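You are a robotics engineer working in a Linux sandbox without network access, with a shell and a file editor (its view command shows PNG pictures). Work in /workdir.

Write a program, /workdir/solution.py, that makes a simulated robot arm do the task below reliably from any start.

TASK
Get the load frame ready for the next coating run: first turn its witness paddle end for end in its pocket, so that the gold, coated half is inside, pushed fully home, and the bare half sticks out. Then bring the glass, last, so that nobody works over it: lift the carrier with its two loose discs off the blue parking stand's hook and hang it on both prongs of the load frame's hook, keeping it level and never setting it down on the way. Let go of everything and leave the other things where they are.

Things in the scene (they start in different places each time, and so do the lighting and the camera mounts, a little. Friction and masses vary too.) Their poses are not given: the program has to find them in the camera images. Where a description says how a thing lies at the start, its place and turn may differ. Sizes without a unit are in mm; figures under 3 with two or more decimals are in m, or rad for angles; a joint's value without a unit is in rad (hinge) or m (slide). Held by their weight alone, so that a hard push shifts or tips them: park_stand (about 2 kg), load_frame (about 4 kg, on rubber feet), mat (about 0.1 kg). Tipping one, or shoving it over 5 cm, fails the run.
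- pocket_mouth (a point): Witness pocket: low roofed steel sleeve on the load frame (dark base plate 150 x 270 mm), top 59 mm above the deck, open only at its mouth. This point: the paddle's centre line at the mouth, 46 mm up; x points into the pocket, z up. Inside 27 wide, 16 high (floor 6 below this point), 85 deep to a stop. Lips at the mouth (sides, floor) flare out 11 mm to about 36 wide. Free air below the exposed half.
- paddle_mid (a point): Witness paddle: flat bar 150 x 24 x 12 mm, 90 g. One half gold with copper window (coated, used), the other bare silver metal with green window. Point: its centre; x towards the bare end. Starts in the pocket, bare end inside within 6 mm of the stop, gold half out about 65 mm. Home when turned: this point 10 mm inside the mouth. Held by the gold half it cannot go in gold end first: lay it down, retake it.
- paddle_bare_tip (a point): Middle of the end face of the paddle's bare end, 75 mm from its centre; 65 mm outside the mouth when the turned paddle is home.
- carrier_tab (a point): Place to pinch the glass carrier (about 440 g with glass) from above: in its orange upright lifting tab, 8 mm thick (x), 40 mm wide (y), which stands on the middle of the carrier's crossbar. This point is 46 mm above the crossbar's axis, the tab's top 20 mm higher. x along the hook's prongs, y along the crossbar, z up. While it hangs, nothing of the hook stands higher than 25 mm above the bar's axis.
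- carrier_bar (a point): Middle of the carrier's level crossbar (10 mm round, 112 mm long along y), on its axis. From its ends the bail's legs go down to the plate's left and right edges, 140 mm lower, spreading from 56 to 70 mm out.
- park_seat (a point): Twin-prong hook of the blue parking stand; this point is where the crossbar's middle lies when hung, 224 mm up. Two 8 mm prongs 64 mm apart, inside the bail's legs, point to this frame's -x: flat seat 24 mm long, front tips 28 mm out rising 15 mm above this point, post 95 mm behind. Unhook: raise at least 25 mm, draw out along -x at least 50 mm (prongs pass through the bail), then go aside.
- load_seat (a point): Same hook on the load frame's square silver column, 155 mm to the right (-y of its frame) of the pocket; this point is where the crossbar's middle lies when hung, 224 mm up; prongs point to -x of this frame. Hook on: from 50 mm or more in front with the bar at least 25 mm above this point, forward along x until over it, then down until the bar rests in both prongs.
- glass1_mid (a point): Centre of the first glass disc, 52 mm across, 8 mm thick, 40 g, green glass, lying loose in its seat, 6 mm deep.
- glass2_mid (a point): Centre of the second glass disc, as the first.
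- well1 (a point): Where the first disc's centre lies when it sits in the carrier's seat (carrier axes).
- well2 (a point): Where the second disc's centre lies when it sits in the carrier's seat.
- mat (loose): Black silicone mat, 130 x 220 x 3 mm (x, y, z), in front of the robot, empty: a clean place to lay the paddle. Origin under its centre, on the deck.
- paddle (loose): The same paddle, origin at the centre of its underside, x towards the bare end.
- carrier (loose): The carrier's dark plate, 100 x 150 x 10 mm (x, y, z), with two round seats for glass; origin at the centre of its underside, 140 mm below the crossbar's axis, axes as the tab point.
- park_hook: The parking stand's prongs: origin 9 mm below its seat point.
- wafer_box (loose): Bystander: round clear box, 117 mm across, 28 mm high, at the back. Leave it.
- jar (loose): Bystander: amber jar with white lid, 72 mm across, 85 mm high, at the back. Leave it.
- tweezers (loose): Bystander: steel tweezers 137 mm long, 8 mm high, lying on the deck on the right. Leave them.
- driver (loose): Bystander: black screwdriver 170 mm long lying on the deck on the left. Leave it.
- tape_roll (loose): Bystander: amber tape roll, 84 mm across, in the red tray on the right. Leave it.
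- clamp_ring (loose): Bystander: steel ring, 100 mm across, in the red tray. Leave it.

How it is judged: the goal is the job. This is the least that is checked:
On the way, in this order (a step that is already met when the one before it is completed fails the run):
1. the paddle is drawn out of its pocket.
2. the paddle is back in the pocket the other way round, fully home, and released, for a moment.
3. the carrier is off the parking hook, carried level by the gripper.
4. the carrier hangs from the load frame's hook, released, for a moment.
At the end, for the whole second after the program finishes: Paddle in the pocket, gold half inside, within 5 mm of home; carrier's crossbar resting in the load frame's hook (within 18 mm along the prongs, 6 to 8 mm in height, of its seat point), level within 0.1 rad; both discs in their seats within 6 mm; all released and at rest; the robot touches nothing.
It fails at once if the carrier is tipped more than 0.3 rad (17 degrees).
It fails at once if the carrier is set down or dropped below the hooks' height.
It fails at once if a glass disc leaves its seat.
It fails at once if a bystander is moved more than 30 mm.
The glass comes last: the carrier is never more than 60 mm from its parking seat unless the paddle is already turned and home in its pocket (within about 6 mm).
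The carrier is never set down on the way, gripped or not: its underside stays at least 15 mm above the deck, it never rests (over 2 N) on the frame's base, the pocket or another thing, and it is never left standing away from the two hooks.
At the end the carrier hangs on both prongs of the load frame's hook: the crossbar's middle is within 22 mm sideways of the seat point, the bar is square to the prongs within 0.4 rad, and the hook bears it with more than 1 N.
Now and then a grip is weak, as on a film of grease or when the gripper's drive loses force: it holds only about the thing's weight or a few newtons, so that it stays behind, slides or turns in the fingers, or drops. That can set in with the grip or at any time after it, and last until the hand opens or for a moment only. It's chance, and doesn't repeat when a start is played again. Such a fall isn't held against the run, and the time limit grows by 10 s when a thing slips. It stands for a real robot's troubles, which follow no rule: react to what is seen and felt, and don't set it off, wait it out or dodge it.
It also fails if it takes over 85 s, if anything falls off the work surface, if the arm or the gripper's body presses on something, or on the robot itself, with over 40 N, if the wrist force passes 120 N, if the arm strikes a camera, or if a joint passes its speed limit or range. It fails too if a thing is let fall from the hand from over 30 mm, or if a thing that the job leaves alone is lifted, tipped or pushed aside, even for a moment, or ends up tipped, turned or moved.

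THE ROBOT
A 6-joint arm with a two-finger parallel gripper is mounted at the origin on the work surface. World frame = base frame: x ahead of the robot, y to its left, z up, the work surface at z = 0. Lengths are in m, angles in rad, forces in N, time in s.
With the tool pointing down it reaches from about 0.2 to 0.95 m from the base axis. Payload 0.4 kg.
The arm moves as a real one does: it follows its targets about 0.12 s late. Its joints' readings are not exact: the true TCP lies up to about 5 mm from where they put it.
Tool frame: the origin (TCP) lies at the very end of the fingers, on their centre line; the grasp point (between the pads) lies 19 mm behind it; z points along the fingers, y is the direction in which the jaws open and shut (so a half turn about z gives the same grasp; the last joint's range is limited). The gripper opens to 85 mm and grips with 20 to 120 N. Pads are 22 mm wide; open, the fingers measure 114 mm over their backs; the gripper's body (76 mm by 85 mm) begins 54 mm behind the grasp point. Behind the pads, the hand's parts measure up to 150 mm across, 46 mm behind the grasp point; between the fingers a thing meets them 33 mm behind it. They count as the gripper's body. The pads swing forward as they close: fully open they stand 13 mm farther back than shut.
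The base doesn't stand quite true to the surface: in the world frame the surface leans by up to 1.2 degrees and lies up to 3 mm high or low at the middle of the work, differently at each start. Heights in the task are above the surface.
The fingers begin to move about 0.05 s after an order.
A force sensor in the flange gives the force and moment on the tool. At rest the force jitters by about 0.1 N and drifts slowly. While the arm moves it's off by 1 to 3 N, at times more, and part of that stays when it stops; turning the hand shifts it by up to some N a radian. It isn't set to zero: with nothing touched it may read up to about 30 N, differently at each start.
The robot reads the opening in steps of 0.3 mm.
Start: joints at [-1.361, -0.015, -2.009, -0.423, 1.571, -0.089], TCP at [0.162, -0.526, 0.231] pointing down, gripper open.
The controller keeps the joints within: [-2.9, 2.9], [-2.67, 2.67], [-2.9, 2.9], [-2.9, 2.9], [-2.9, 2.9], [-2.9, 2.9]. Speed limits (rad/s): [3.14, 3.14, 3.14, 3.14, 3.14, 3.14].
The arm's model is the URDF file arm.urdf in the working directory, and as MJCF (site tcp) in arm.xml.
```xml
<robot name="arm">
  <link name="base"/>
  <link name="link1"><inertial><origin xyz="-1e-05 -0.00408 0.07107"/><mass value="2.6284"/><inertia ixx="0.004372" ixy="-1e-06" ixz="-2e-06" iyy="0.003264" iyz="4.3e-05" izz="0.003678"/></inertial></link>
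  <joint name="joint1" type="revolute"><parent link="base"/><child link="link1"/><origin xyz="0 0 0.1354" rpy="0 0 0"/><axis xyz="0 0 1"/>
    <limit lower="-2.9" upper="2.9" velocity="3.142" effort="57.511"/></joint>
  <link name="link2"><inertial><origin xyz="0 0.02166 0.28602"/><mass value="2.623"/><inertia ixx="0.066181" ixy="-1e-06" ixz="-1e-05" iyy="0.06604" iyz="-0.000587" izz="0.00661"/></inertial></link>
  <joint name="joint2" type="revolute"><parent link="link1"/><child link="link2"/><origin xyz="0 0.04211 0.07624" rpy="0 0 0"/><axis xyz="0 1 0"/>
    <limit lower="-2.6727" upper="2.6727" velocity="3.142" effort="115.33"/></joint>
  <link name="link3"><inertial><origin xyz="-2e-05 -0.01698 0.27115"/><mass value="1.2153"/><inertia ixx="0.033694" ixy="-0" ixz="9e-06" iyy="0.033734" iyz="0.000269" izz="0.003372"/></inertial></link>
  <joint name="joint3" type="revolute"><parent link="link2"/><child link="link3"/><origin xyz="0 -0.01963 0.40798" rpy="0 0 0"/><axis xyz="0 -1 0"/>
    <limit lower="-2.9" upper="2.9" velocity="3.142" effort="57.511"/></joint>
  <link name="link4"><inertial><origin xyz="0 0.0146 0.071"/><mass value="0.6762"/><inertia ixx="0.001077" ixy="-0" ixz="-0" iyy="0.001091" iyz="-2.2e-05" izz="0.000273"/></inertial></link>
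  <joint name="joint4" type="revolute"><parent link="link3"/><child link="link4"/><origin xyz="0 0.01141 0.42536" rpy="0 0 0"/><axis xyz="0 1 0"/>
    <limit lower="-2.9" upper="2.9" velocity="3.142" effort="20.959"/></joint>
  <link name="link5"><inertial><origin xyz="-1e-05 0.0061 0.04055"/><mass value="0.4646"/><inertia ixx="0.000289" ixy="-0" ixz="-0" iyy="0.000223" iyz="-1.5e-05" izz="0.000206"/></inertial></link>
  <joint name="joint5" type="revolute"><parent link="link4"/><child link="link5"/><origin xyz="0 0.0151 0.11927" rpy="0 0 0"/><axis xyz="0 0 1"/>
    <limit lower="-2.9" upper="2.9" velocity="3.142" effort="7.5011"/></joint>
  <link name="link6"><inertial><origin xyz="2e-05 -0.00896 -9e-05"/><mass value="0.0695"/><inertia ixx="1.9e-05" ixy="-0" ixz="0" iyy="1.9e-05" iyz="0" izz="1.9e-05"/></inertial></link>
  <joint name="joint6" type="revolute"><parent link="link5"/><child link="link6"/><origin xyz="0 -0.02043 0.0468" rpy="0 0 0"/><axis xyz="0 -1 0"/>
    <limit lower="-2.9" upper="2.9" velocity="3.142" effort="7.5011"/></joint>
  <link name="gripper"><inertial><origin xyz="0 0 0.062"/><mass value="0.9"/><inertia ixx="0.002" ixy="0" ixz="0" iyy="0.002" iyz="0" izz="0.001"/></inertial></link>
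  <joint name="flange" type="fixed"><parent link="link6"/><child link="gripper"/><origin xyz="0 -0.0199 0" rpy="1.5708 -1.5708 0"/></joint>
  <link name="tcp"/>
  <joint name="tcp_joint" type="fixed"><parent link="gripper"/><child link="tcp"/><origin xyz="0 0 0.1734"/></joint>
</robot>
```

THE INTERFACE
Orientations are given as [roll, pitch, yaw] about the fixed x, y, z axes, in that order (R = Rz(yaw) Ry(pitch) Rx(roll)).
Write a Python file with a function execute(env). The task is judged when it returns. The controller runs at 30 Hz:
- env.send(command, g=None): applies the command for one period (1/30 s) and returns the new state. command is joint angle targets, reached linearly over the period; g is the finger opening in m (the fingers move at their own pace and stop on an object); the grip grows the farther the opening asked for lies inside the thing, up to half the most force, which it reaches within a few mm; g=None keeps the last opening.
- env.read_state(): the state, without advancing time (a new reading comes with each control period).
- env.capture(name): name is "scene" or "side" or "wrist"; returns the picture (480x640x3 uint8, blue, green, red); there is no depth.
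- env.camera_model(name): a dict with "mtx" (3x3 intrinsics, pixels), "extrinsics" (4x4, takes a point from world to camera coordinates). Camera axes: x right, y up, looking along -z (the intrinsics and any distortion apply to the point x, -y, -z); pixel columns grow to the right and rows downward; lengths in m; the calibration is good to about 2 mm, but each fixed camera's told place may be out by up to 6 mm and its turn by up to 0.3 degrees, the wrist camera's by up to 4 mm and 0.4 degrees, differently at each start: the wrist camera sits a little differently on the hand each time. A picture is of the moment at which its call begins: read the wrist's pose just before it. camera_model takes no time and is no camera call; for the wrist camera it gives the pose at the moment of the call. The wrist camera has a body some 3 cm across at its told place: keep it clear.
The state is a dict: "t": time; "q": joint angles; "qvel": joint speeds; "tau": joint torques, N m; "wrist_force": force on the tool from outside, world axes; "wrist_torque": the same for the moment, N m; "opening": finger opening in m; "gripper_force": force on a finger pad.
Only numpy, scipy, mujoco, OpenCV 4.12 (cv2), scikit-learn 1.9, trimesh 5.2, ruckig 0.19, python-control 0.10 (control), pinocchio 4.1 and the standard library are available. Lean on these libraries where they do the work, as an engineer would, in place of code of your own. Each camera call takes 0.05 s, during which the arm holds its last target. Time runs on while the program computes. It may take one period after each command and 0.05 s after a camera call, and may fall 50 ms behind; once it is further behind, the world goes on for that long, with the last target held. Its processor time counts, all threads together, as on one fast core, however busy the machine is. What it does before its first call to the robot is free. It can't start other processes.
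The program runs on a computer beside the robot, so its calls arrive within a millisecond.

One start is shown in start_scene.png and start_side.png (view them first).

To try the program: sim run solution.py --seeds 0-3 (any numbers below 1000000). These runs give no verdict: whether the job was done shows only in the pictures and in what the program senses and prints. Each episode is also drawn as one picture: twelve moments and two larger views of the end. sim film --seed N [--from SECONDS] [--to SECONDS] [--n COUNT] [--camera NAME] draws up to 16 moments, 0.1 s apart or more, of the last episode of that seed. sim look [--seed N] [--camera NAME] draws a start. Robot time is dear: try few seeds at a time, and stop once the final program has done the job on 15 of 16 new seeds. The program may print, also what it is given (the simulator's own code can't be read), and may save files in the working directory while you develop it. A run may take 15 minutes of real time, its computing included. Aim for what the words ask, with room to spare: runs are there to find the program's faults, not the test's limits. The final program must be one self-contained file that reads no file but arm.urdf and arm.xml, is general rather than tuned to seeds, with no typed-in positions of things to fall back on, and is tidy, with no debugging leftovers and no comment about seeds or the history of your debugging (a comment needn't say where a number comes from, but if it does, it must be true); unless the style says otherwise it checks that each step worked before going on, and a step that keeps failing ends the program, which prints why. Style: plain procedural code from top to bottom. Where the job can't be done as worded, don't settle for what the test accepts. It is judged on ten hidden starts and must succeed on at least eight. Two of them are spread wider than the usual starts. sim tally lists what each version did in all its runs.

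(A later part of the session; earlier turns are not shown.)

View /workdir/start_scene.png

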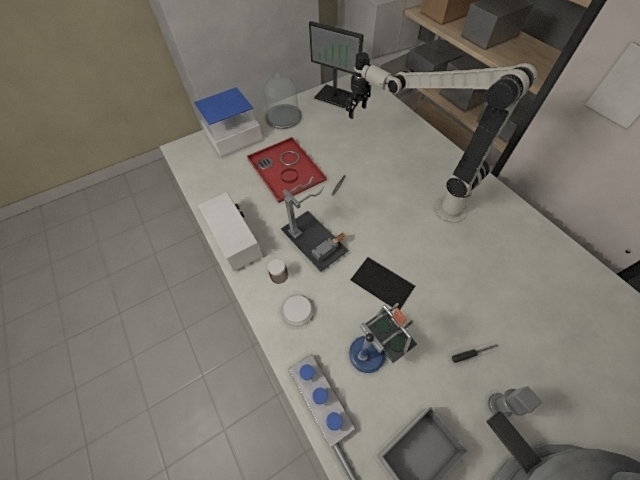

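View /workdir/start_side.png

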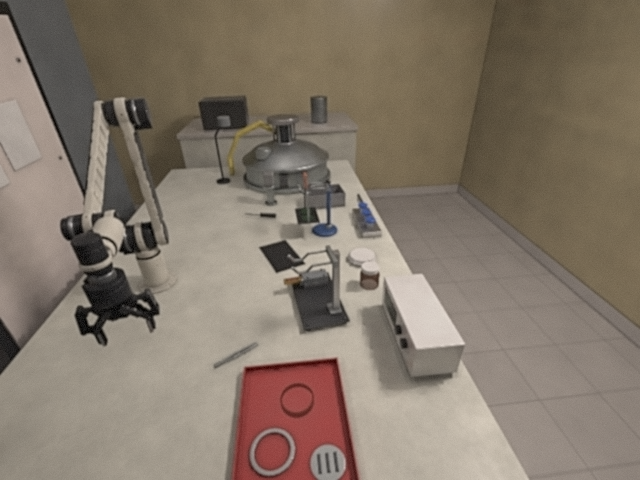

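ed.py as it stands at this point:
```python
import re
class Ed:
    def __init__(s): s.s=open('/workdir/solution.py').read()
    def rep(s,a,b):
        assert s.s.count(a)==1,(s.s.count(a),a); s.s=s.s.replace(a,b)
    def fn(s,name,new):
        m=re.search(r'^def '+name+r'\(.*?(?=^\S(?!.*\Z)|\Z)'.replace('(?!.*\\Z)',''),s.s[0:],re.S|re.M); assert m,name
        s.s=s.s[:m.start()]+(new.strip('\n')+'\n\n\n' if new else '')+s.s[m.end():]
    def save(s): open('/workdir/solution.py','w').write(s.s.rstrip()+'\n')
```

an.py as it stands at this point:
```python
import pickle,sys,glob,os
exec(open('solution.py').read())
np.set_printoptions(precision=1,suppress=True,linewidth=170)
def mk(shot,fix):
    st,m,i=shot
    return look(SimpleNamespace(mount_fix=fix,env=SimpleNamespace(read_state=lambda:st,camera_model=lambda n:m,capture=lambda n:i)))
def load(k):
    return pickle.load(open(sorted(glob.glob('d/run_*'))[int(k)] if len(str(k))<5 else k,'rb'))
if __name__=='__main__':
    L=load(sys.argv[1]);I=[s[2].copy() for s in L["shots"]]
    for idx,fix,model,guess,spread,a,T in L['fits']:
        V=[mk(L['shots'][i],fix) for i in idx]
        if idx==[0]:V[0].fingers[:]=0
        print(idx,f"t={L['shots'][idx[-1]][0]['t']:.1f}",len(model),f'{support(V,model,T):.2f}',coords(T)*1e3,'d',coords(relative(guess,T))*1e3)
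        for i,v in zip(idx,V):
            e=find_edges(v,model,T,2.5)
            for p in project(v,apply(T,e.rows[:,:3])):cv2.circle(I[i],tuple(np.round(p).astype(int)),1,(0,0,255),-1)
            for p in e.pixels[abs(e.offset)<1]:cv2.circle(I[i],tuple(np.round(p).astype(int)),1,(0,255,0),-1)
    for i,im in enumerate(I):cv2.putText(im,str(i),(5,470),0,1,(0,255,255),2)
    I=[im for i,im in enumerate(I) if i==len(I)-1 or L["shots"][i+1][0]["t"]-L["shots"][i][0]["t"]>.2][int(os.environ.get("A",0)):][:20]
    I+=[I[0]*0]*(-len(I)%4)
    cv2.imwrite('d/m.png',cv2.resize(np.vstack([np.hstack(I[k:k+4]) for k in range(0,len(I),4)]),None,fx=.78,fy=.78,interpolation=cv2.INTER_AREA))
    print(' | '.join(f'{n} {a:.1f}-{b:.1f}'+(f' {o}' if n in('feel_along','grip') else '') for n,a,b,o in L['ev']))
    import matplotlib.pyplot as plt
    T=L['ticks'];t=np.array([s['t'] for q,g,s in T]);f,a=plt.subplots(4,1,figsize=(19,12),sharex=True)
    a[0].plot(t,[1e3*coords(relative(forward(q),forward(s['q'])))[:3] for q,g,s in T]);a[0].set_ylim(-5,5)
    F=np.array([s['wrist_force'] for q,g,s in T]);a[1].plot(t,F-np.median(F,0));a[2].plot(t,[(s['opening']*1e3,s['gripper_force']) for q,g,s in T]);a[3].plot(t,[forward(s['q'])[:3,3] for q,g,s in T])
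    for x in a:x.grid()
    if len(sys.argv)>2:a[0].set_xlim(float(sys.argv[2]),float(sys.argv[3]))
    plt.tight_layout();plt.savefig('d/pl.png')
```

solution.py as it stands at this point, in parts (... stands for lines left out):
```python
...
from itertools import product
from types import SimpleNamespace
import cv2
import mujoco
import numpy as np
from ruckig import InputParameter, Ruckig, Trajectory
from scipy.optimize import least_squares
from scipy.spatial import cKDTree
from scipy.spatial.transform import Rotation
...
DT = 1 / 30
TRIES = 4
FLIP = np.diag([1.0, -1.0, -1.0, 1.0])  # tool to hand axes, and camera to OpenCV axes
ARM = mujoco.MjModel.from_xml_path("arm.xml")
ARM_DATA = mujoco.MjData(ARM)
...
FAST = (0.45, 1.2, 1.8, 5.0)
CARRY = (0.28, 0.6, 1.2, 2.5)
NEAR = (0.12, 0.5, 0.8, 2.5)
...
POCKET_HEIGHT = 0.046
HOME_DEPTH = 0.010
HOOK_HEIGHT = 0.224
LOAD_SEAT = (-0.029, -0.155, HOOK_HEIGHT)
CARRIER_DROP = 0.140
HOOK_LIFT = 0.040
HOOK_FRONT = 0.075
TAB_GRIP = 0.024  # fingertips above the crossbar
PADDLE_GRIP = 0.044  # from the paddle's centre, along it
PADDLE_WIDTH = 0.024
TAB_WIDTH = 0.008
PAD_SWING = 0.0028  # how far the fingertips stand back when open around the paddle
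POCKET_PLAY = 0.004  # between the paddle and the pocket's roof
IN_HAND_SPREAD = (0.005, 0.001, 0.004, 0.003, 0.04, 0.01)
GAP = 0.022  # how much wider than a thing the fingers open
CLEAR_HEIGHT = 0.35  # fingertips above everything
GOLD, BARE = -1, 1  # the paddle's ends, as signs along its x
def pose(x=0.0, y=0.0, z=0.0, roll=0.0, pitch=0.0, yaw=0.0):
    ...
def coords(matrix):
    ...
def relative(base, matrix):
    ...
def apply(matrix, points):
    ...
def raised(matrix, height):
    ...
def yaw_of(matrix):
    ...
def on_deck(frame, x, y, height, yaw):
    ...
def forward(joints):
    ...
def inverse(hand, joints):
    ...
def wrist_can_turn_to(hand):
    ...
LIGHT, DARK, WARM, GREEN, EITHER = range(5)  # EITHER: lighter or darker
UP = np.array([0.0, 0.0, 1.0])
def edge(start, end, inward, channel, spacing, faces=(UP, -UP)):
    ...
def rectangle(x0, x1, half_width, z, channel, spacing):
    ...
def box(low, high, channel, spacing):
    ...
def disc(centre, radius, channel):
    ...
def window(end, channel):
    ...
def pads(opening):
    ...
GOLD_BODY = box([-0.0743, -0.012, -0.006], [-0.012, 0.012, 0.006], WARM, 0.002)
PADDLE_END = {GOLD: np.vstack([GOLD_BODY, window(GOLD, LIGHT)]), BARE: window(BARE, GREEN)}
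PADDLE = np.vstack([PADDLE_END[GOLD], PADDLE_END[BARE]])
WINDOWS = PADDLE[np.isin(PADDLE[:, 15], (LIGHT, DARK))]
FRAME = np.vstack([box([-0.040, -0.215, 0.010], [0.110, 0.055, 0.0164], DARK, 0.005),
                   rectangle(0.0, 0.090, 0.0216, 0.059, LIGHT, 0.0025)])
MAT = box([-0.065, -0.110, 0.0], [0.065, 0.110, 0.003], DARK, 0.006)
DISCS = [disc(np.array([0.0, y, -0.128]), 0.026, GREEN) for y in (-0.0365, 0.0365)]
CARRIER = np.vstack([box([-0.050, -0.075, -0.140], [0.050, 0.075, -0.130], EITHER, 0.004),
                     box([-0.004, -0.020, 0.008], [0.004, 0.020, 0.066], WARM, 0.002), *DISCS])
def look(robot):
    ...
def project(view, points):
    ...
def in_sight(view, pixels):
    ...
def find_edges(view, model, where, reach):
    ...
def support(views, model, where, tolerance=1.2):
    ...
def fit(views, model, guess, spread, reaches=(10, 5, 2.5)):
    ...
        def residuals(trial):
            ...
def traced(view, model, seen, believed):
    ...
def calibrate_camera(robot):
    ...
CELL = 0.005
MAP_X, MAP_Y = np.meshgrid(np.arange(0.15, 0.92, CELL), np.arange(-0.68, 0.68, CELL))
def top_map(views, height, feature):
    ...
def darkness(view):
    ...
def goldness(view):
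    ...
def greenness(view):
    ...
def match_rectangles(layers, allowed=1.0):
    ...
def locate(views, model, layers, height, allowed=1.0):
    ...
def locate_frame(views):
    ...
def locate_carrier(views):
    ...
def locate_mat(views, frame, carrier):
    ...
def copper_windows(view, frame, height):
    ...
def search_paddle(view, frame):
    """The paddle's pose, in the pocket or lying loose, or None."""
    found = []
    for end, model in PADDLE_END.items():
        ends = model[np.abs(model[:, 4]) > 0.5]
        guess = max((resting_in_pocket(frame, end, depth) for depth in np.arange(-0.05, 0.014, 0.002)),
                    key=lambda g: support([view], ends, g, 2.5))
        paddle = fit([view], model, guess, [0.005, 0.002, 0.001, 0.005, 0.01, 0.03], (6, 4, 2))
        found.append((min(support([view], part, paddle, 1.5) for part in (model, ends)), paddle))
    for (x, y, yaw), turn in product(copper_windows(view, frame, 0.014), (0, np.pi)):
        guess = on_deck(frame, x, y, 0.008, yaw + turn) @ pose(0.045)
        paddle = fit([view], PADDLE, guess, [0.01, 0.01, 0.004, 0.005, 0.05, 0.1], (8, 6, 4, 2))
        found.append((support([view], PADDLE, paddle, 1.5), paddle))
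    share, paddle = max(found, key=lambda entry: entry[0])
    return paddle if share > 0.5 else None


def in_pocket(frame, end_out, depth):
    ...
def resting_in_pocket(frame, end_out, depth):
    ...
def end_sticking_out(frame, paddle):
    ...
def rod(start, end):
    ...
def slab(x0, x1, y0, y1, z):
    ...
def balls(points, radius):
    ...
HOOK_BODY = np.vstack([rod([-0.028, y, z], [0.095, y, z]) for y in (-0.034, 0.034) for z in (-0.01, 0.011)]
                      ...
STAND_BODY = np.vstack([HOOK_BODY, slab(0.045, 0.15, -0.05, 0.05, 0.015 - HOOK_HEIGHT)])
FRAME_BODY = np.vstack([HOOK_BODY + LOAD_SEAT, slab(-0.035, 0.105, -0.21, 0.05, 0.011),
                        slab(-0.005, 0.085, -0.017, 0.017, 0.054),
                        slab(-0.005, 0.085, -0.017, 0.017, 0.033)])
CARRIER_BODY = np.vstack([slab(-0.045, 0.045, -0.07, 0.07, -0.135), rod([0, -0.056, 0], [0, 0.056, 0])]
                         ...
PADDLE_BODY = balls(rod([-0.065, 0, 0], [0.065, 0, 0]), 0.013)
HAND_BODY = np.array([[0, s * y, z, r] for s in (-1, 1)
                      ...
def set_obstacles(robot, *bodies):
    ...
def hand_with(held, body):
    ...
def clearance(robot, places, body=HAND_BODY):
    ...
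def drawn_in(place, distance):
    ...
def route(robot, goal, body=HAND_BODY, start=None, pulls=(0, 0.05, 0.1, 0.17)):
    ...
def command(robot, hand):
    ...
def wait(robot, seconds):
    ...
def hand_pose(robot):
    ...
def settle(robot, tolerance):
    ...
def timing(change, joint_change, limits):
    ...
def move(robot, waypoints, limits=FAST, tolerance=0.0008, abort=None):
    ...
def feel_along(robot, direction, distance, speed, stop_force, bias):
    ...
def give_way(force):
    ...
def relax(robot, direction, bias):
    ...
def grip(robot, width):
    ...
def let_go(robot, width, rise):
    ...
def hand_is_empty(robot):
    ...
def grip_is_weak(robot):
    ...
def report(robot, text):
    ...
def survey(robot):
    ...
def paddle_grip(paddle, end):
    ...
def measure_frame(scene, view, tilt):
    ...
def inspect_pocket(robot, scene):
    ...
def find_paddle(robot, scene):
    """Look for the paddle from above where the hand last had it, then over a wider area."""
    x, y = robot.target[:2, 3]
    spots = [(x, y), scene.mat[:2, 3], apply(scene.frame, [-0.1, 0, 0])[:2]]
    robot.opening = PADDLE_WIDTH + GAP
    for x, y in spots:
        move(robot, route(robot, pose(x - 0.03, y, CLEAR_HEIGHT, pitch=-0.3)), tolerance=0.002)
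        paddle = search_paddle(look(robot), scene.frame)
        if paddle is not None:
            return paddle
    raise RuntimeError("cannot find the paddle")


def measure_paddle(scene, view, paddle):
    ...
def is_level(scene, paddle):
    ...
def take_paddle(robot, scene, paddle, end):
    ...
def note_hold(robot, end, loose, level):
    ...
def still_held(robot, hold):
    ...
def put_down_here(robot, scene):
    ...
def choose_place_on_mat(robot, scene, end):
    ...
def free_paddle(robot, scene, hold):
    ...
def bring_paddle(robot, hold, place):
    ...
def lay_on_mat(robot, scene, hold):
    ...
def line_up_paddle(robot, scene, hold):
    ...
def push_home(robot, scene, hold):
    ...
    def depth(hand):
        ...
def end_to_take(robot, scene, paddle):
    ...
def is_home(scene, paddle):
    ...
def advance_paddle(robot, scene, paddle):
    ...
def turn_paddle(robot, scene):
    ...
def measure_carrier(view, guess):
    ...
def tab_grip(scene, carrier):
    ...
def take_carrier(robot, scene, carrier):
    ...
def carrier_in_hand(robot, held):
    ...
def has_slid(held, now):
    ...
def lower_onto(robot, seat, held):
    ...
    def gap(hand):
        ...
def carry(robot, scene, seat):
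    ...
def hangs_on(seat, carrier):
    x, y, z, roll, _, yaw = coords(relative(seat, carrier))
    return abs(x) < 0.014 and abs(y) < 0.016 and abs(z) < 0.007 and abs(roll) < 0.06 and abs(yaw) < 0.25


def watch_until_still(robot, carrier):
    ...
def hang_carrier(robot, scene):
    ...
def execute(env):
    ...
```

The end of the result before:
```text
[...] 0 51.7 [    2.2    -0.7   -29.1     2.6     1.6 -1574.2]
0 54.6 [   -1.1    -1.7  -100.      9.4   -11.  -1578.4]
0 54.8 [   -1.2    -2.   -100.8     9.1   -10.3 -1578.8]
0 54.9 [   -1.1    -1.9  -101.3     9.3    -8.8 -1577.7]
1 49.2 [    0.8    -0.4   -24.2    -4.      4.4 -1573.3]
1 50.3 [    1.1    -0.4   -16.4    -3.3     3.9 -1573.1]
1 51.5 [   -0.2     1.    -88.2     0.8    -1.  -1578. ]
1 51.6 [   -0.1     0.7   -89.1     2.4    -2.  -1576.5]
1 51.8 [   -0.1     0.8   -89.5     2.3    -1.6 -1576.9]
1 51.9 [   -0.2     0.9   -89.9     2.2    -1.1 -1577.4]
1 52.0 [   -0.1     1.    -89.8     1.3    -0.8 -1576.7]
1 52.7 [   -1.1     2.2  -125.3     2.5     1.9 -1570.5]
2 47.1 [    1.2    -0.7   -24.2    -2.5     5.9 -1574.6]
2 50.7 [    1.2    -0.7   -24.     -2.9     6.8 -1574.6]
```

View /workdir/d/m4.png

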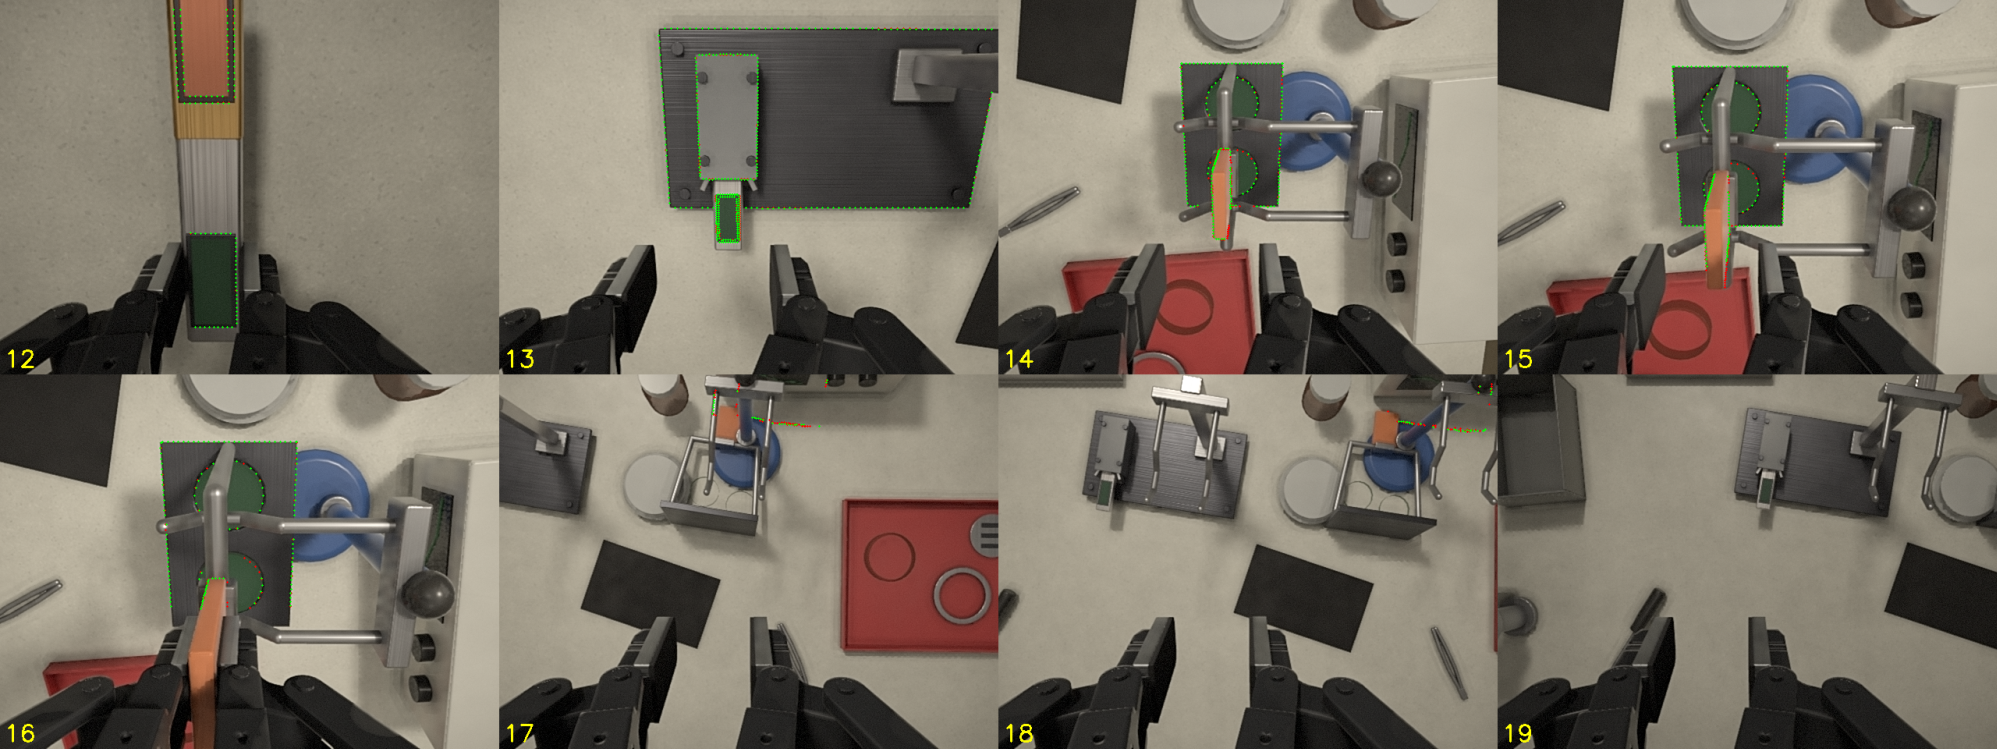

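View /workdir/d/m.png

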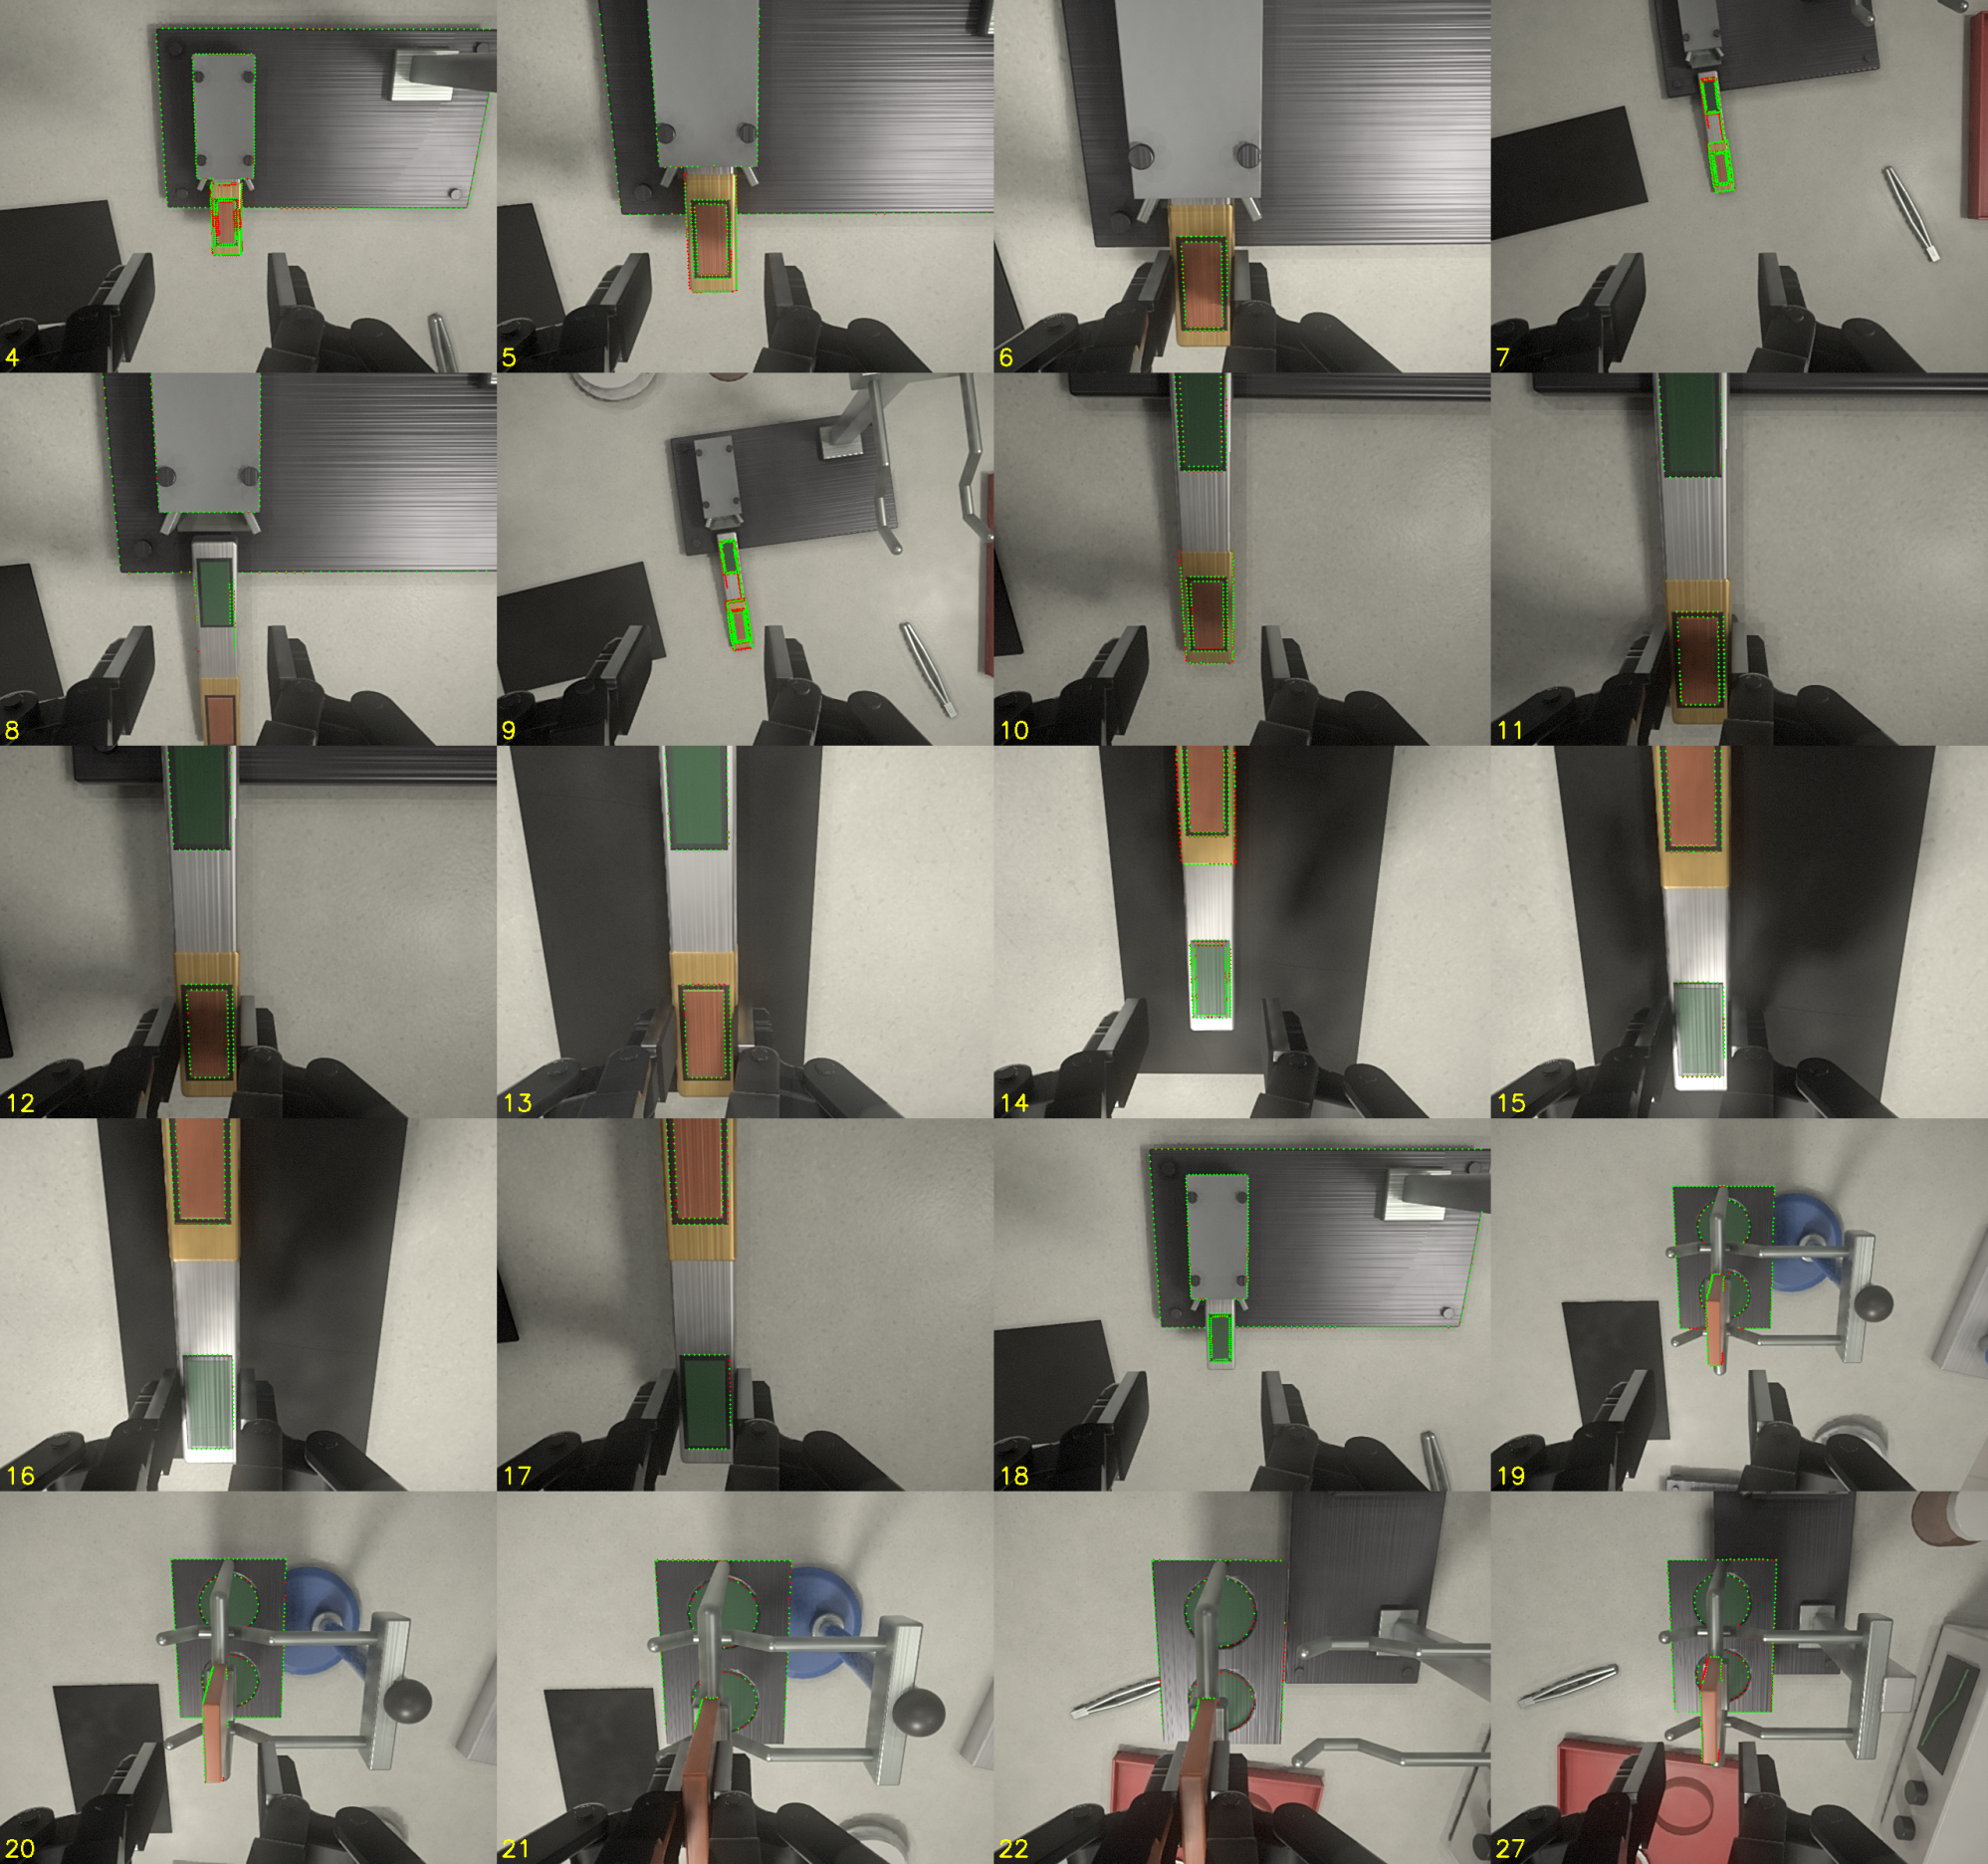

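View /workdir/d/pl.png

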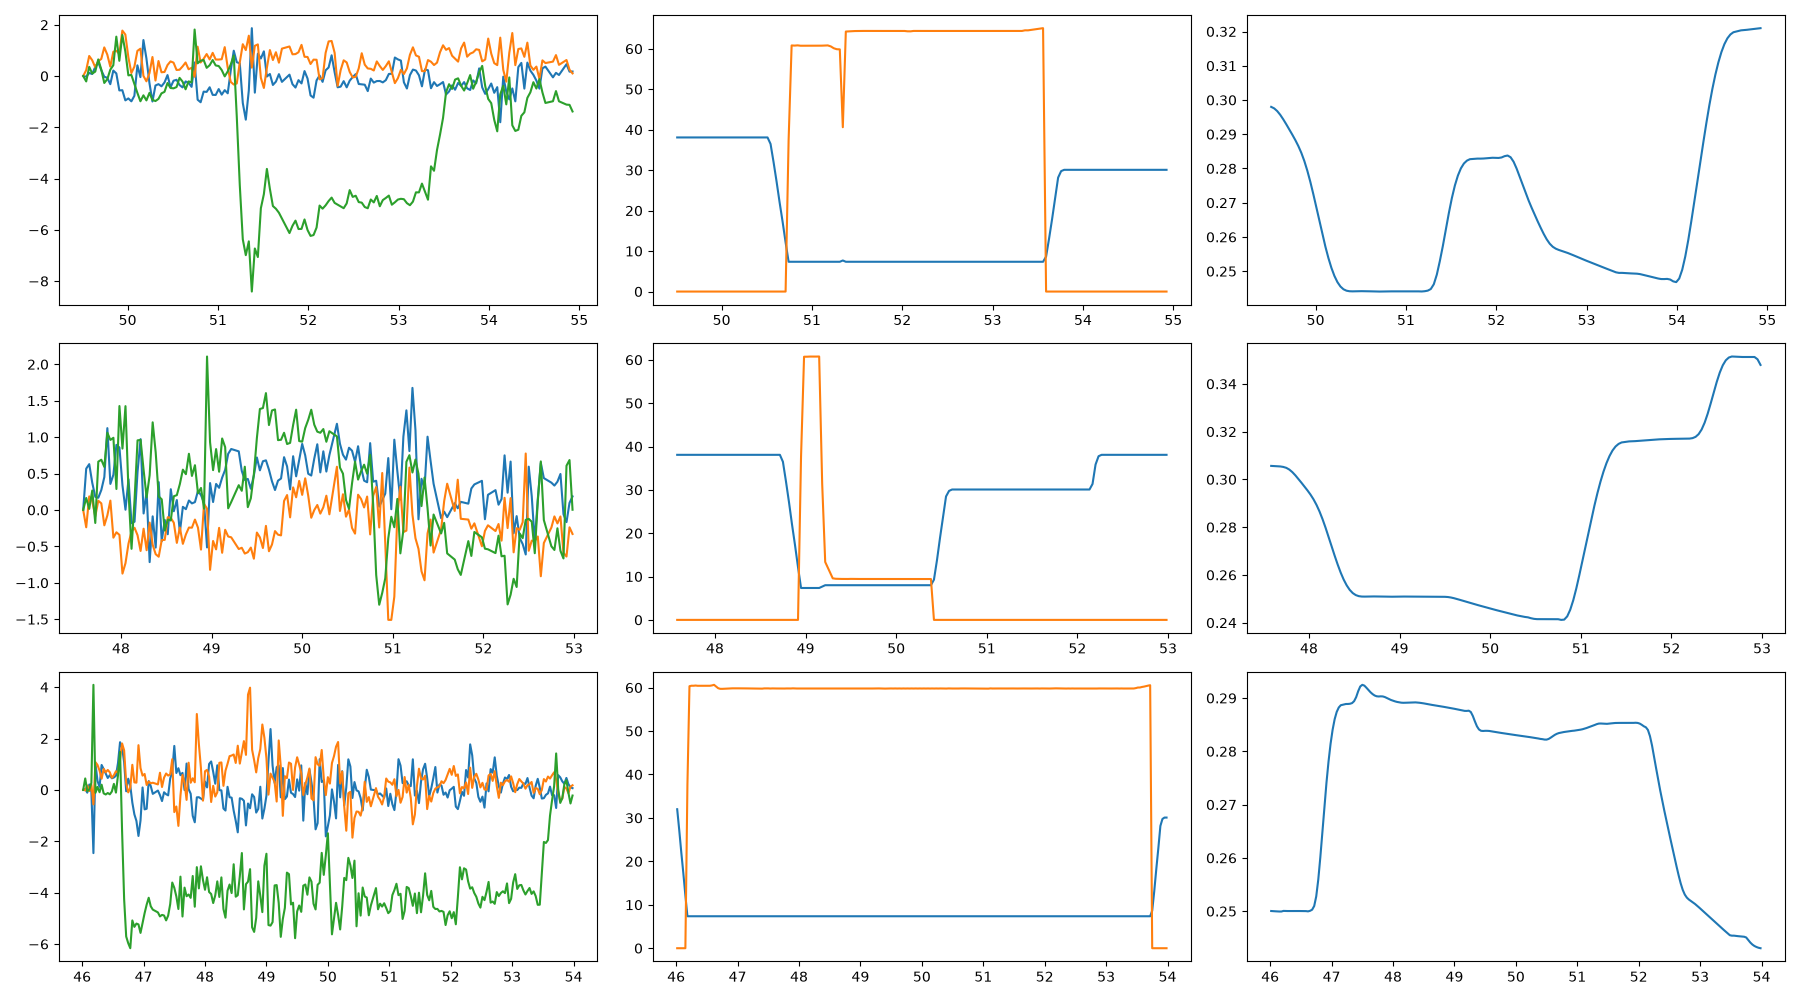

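```bash
cd /workdir; python - <<'E'
from ed import Ed
e=Ed()
e.rep('''        found.append((support([view], PADDLE, paddle, 1.5), paddle))
''','''        if min(support([view], half, paddle, 1.5) for half in PADDLE_END.values()) > 0.65:
            return paddle  # both halves show, so it is not in the pocket
        found.append((support([view], PADDLE, paddle, 1.5), paddle))
''')
e.rep('''        paddle = search_paddle(look(robot), scene.frame)
        if paddle is not None:
''','''        paddle = search_paddle(look(robot), scene.frame)
        if paddle is not None and end_sticking_out(scene.frame, paddle) is not None:
            paddle = inspect_pocket(robot, scene)
        if paddle is not None:
''')
e.rep("abs(z) < 0.007 and","abs(z) < 0.009 and")
e.save()
E
mv d/run_* d/old2/; cat > t6.py <<'E'
exec(open('an.py').read().split('if __name__')[0])
for fn in sorted(glob.glob('d/old*/run_*')):
    L=load(fn);fix=L['fits'][1][1];V=[mk(s,fix) for s in L['shots'][1:4]]
    F=locate_frame(V);C=locate_carrier(V);Mt=locate_mat(V,F,C)
    def at(m,T,p):
        P=apply(T,p);return np.mean(m[np.round((P[:,1]+.68)/CELL).astype(int),np.round((P[:,0]-.15)/CELL).astype(int)])
    g=at(top_map(V,.052,goldness),F,slab(-.06,-.01,-.005,.005,0))/255
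    gr=np.mean([at(top_map(V,.096,greenness),C,slab(-.018,.018,y-.018,y+.018,0)) for y in(-.0365,.0365)])/255
    dk=top_map(V,.01,darkness)
    v0=mk(L['shots'][0],np.eye(4));v0.fingers[:]=0
    print(fn[-9:],coords(F)[[0,1,5]]*1e3,coords(C)[[0,1,5]]*1e3,coords(Mt)[[0,1,5]]*1e3,'gold %.2f green %.2f plate %.2f mat %.2f car %.2f'%(g,gr,at(dk,F,slab(-.03,.1,-.2,.04,0)),at(dk,Mt,slab(-.05,.05,-.1,.1,0)),at(top_map(V,.094,darkness),C,slab(-.04,.04,-.06,.06,0))),
      'sup %.2f %.2f %.2f pads %.2f'%(support(V,FRAME,F,2.5),support(V,CARRIER,C,2.5),support(V,MAT,Mt,2.5),support([v0],pads(L['shots'][0][0]['opening']),L['fits'][0][-1],2)),coords(fix)[:3]*1e3)
L=load('d/old2/run_1799218767.05.pk');F=[f[-1] for f in L['fits'] if len(f[2])==446][2]
for i in(4,7,9,18):print(coords(relative(F,search_paddle(mk(L['shots'][i],L['fits'][1][1]),F)))*1e3)
E
python t6.py
```

```text
445.80.pk [645.2 240.4  89.6] [ 498.4 -245.3 -285.7] [516.   55.8 176.4] gold 0.98 green 0.43 plate 0.44 mat 0.50 car 0.46 sup 0.92 0.83 1.00 pads 0.95 [ 2.   0.9 -0.5]
693.91.pk [ 513.1 -184.9 -138.5] [ 613.6  137.1 -233.3] [468.8  80.6 345. ] gold 1.00 green 0.47 plate 0.45 mat 0.50 car 0.47 sup 0.90 0.83 1.00 pads 1.00 [-0.6 -0.2 -0.9]
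699.66.pk [ 565.7  307.4 -183.1] [ 672.6 -142.9  -75.7] [ 476.1  -35.2 -276.5] gold 0.99 green 0.65 plate 0.37 mat 0.50 car 0.49 sup 0.91 0.84 0.99 pads 1.00 [2.6 0.3 1.4]
721.03.pk [538.2 -48.6 -38.7] [648.4 154.2 137.7] [414.1  -1.5  -2.2] gold 0.97 green 0.63 plate 0.45 mat 0.50 car 0.46 sup 0.89 0.82 0.96 pads 1.00 [ 1.2 -3.   0.2]
732.64.pk [ 605.7  260.4 -132.5] [ 598.1 -231.7  -33.1] [ 501.6  -86.  -223.2] gold 1.00 green 0.56 plate 0.46 mat 0.50 car 0.46 sup 0.88 0.89 0.99 pads 0.97 [-0.6 -0.2  4. ]
143.00.pk [643.7 297.8 -57.6] [ 581.2 -206.8  112.8] [411.9  -9.8  -6. ] gold 0.89 green 0.54 plate 0.47 mat 0.50 car 0.44 sup 0.91 0.88 1.00 pads 1.00 [ 0.5 -1.6  0.1]
143.91.pk [ 617.4  -32.8 -187. ] [ 564.2  155.2 -142.5] [474.1  63.9 131. ] gold 0.96 green 0.46 plate 0.47 mat 0.50 car 0.46 sup 0.96 0.85 0.90 pads 1.00 [-3.   0.7  2.7]
148.10.pk [649.7 314.9 -70.4] [ 590.4 -246.5  -49.9] [410.6 -18.9  -0.9] gold 0.95 green 0.51 plate 0.47 mat 0.50 car 0.45 sup 0.89 0.89 1.00 pads 1.00 [-0.3  0.9 -2.1]
155.36.pk [499.7 -90.4 126.6] [592.7 347.3 -24.2] [530.  109.8 292.7] gold 0.98 green 0.56 plate 0.45 mat 0.50 car 0.47 sup 0.93 0.85 1.00 pads 1.00 [-0.2 -1.4 -0.1]
260.67.pk [642.3 198.5 134.1] [ 564.5 -157.5 -173.1] [491.  105.9 330.2] gold 0.99 green 0.48 plate 0.46 mat 0.50 car 0.45 sup 0.88 0.89 1.00 pads 1.00 [ 2.  -2.8  2.6]
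262.90.pk [537.  -52.6 164. ] [602.1 330.2 250.4] [406.6 134.7 213. ] gold 0.99 green 0.16 plate 0.44 mat 0.50 car 0.44 sup 0.92 0.77 1.00 pads 1.00 [-0.3  1.3 -0. ]
477.94.pk [ 566.1 -177.9 -160.5] [ 648.2  127.5 -329.7] [497.3  15.  -35. ] gold 1.00 green 0.66 plate 0.38 mat 0.50 car 0.46 sup 0.77 0.88 1.00 pads 1.00 [-1.7 -0.6 -1.5]
481.95.pk [612.2 283.4 169.4] [ 568.3 -333.6   64.5] [448.4  28.7 -61.9] gold 0.91 green 0.39 plate 0.39 mat 0.50 car 0.46 sup 0.91 0.79 1.00 pads 1.00 [-0.3  1.7 -0.7]
485.54.pk [649.7 314.9 -70.4] [ 590.4 -246.5  -49.9] [410.6 -18.9  -0.9] gold 0.95 green 0.51 plate 0.47 mat 0.50 car 0.45 sup 0.89 0.89 1.00 pads 1.00 [-0.3  0.9 -2.1]
490.16.pk [ 526.6  328.8 -150.9] [ 559.7 -122.8 -155.7] [ 422.9  -52.2 -199.2] gold 0.89 green 0.53 plate 0.45 mat 0.50 car 0.46 sup 0.94 0.90 1.00 pads 1.00 [2.9 0.9 2.1]
600.58.pk [ 587.2 -164.5   82.6] [ 638.9  164.8 -127.1] [427.1 -22.1   3.3] gold 1.00 green 0.38 plate 0.44 mat 0.50 car 0.48 sup 0.86 0.80 1.00 pads 1.00 [1.4 0.6 0.1]
610.26.pk [512.7 352.1 -67. ] [ 616.2 -253.9 -125. ] [ 544.3  -11.4 -111.3] gold 0.83 green 0.05 plate 0.44 mat 0.50 car 0.41 sup 0.85 0.76 0.99 pads 1.00 [-1.  -3.9 -1.5]
767.05.pk [ 567.  -112.9  137.1] [534.7 300.  219.8] [424.1  86.2 243. ] gold 0.93 green 0.46 plate 0.41 mat 0.50 car 0.46 sup 0.89 0.86 1.00 pads 1.00 [ 1.7 -1.  -1.2]
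934.20.pk [548.8 388.   40.4] [ 541.6 -337.7 -349.3] [536.5 -48.7 -19.2] gold 0.85 green 0.54 plate 0.45 mat 0.50 car 0.47 sup 0.78 0.80 1.00 pads 1.00 [-2.8 -0.9 -1.4]
109.40.pk [ 574.1 -200.3   22.7] [ 644.   247.4 -198.4] [529.  120.1 246.8] gold 0.99 green 0.61 plate 0.46 mat 0.50 car 0.46 sup 0.91 0.88 1.00 pads 1.00 [ 1.8  0.3 -1.9]
248.93.pk [ 589.1 -170.3    4.4] [ 555.5  203.1 -321.7] [ 454.8  -66.5 -270.7] gold 1.00 green 0.49 plate 0.39 mat 0.50 car 0.47 sup 0.88 0.74 1.00 pads 1.00 [ 0.6 -2.3  0.8]
393.79.pk [ 548.6 -130.5  193.1] [646.3 223.8  76.3] [429.5  80.7 285.4] gold 0.99 green 0.71 plate 0.45 mat 0.50 car 0.46 sup 0.88 0.87 1.00 pads 0.87 [-0.7 -0.1 -0.7]
519.49.pk [ 674.1  211.8 -156.6] [ 632.1 -277.2  -89.6] [ 463.8 -117.  -333.6] gold 1.00 green 0.72 plate 0.38 mat 0.50 car 0.48 sup 0.89 0.89 1.00 pads 0.76 [ 0.6 -0.1  0. ]
[ 5.7 -0.2 45.9  0.1 -1.7 -4.7]
[-91.7   0.4   9.8  -0.4 -10.    9.3]
[-93.2   0.6   7.8  -0.3 -25.6   8.5]
[   9.2   -0.2   45.8    0.     1.7 3140.3]
```

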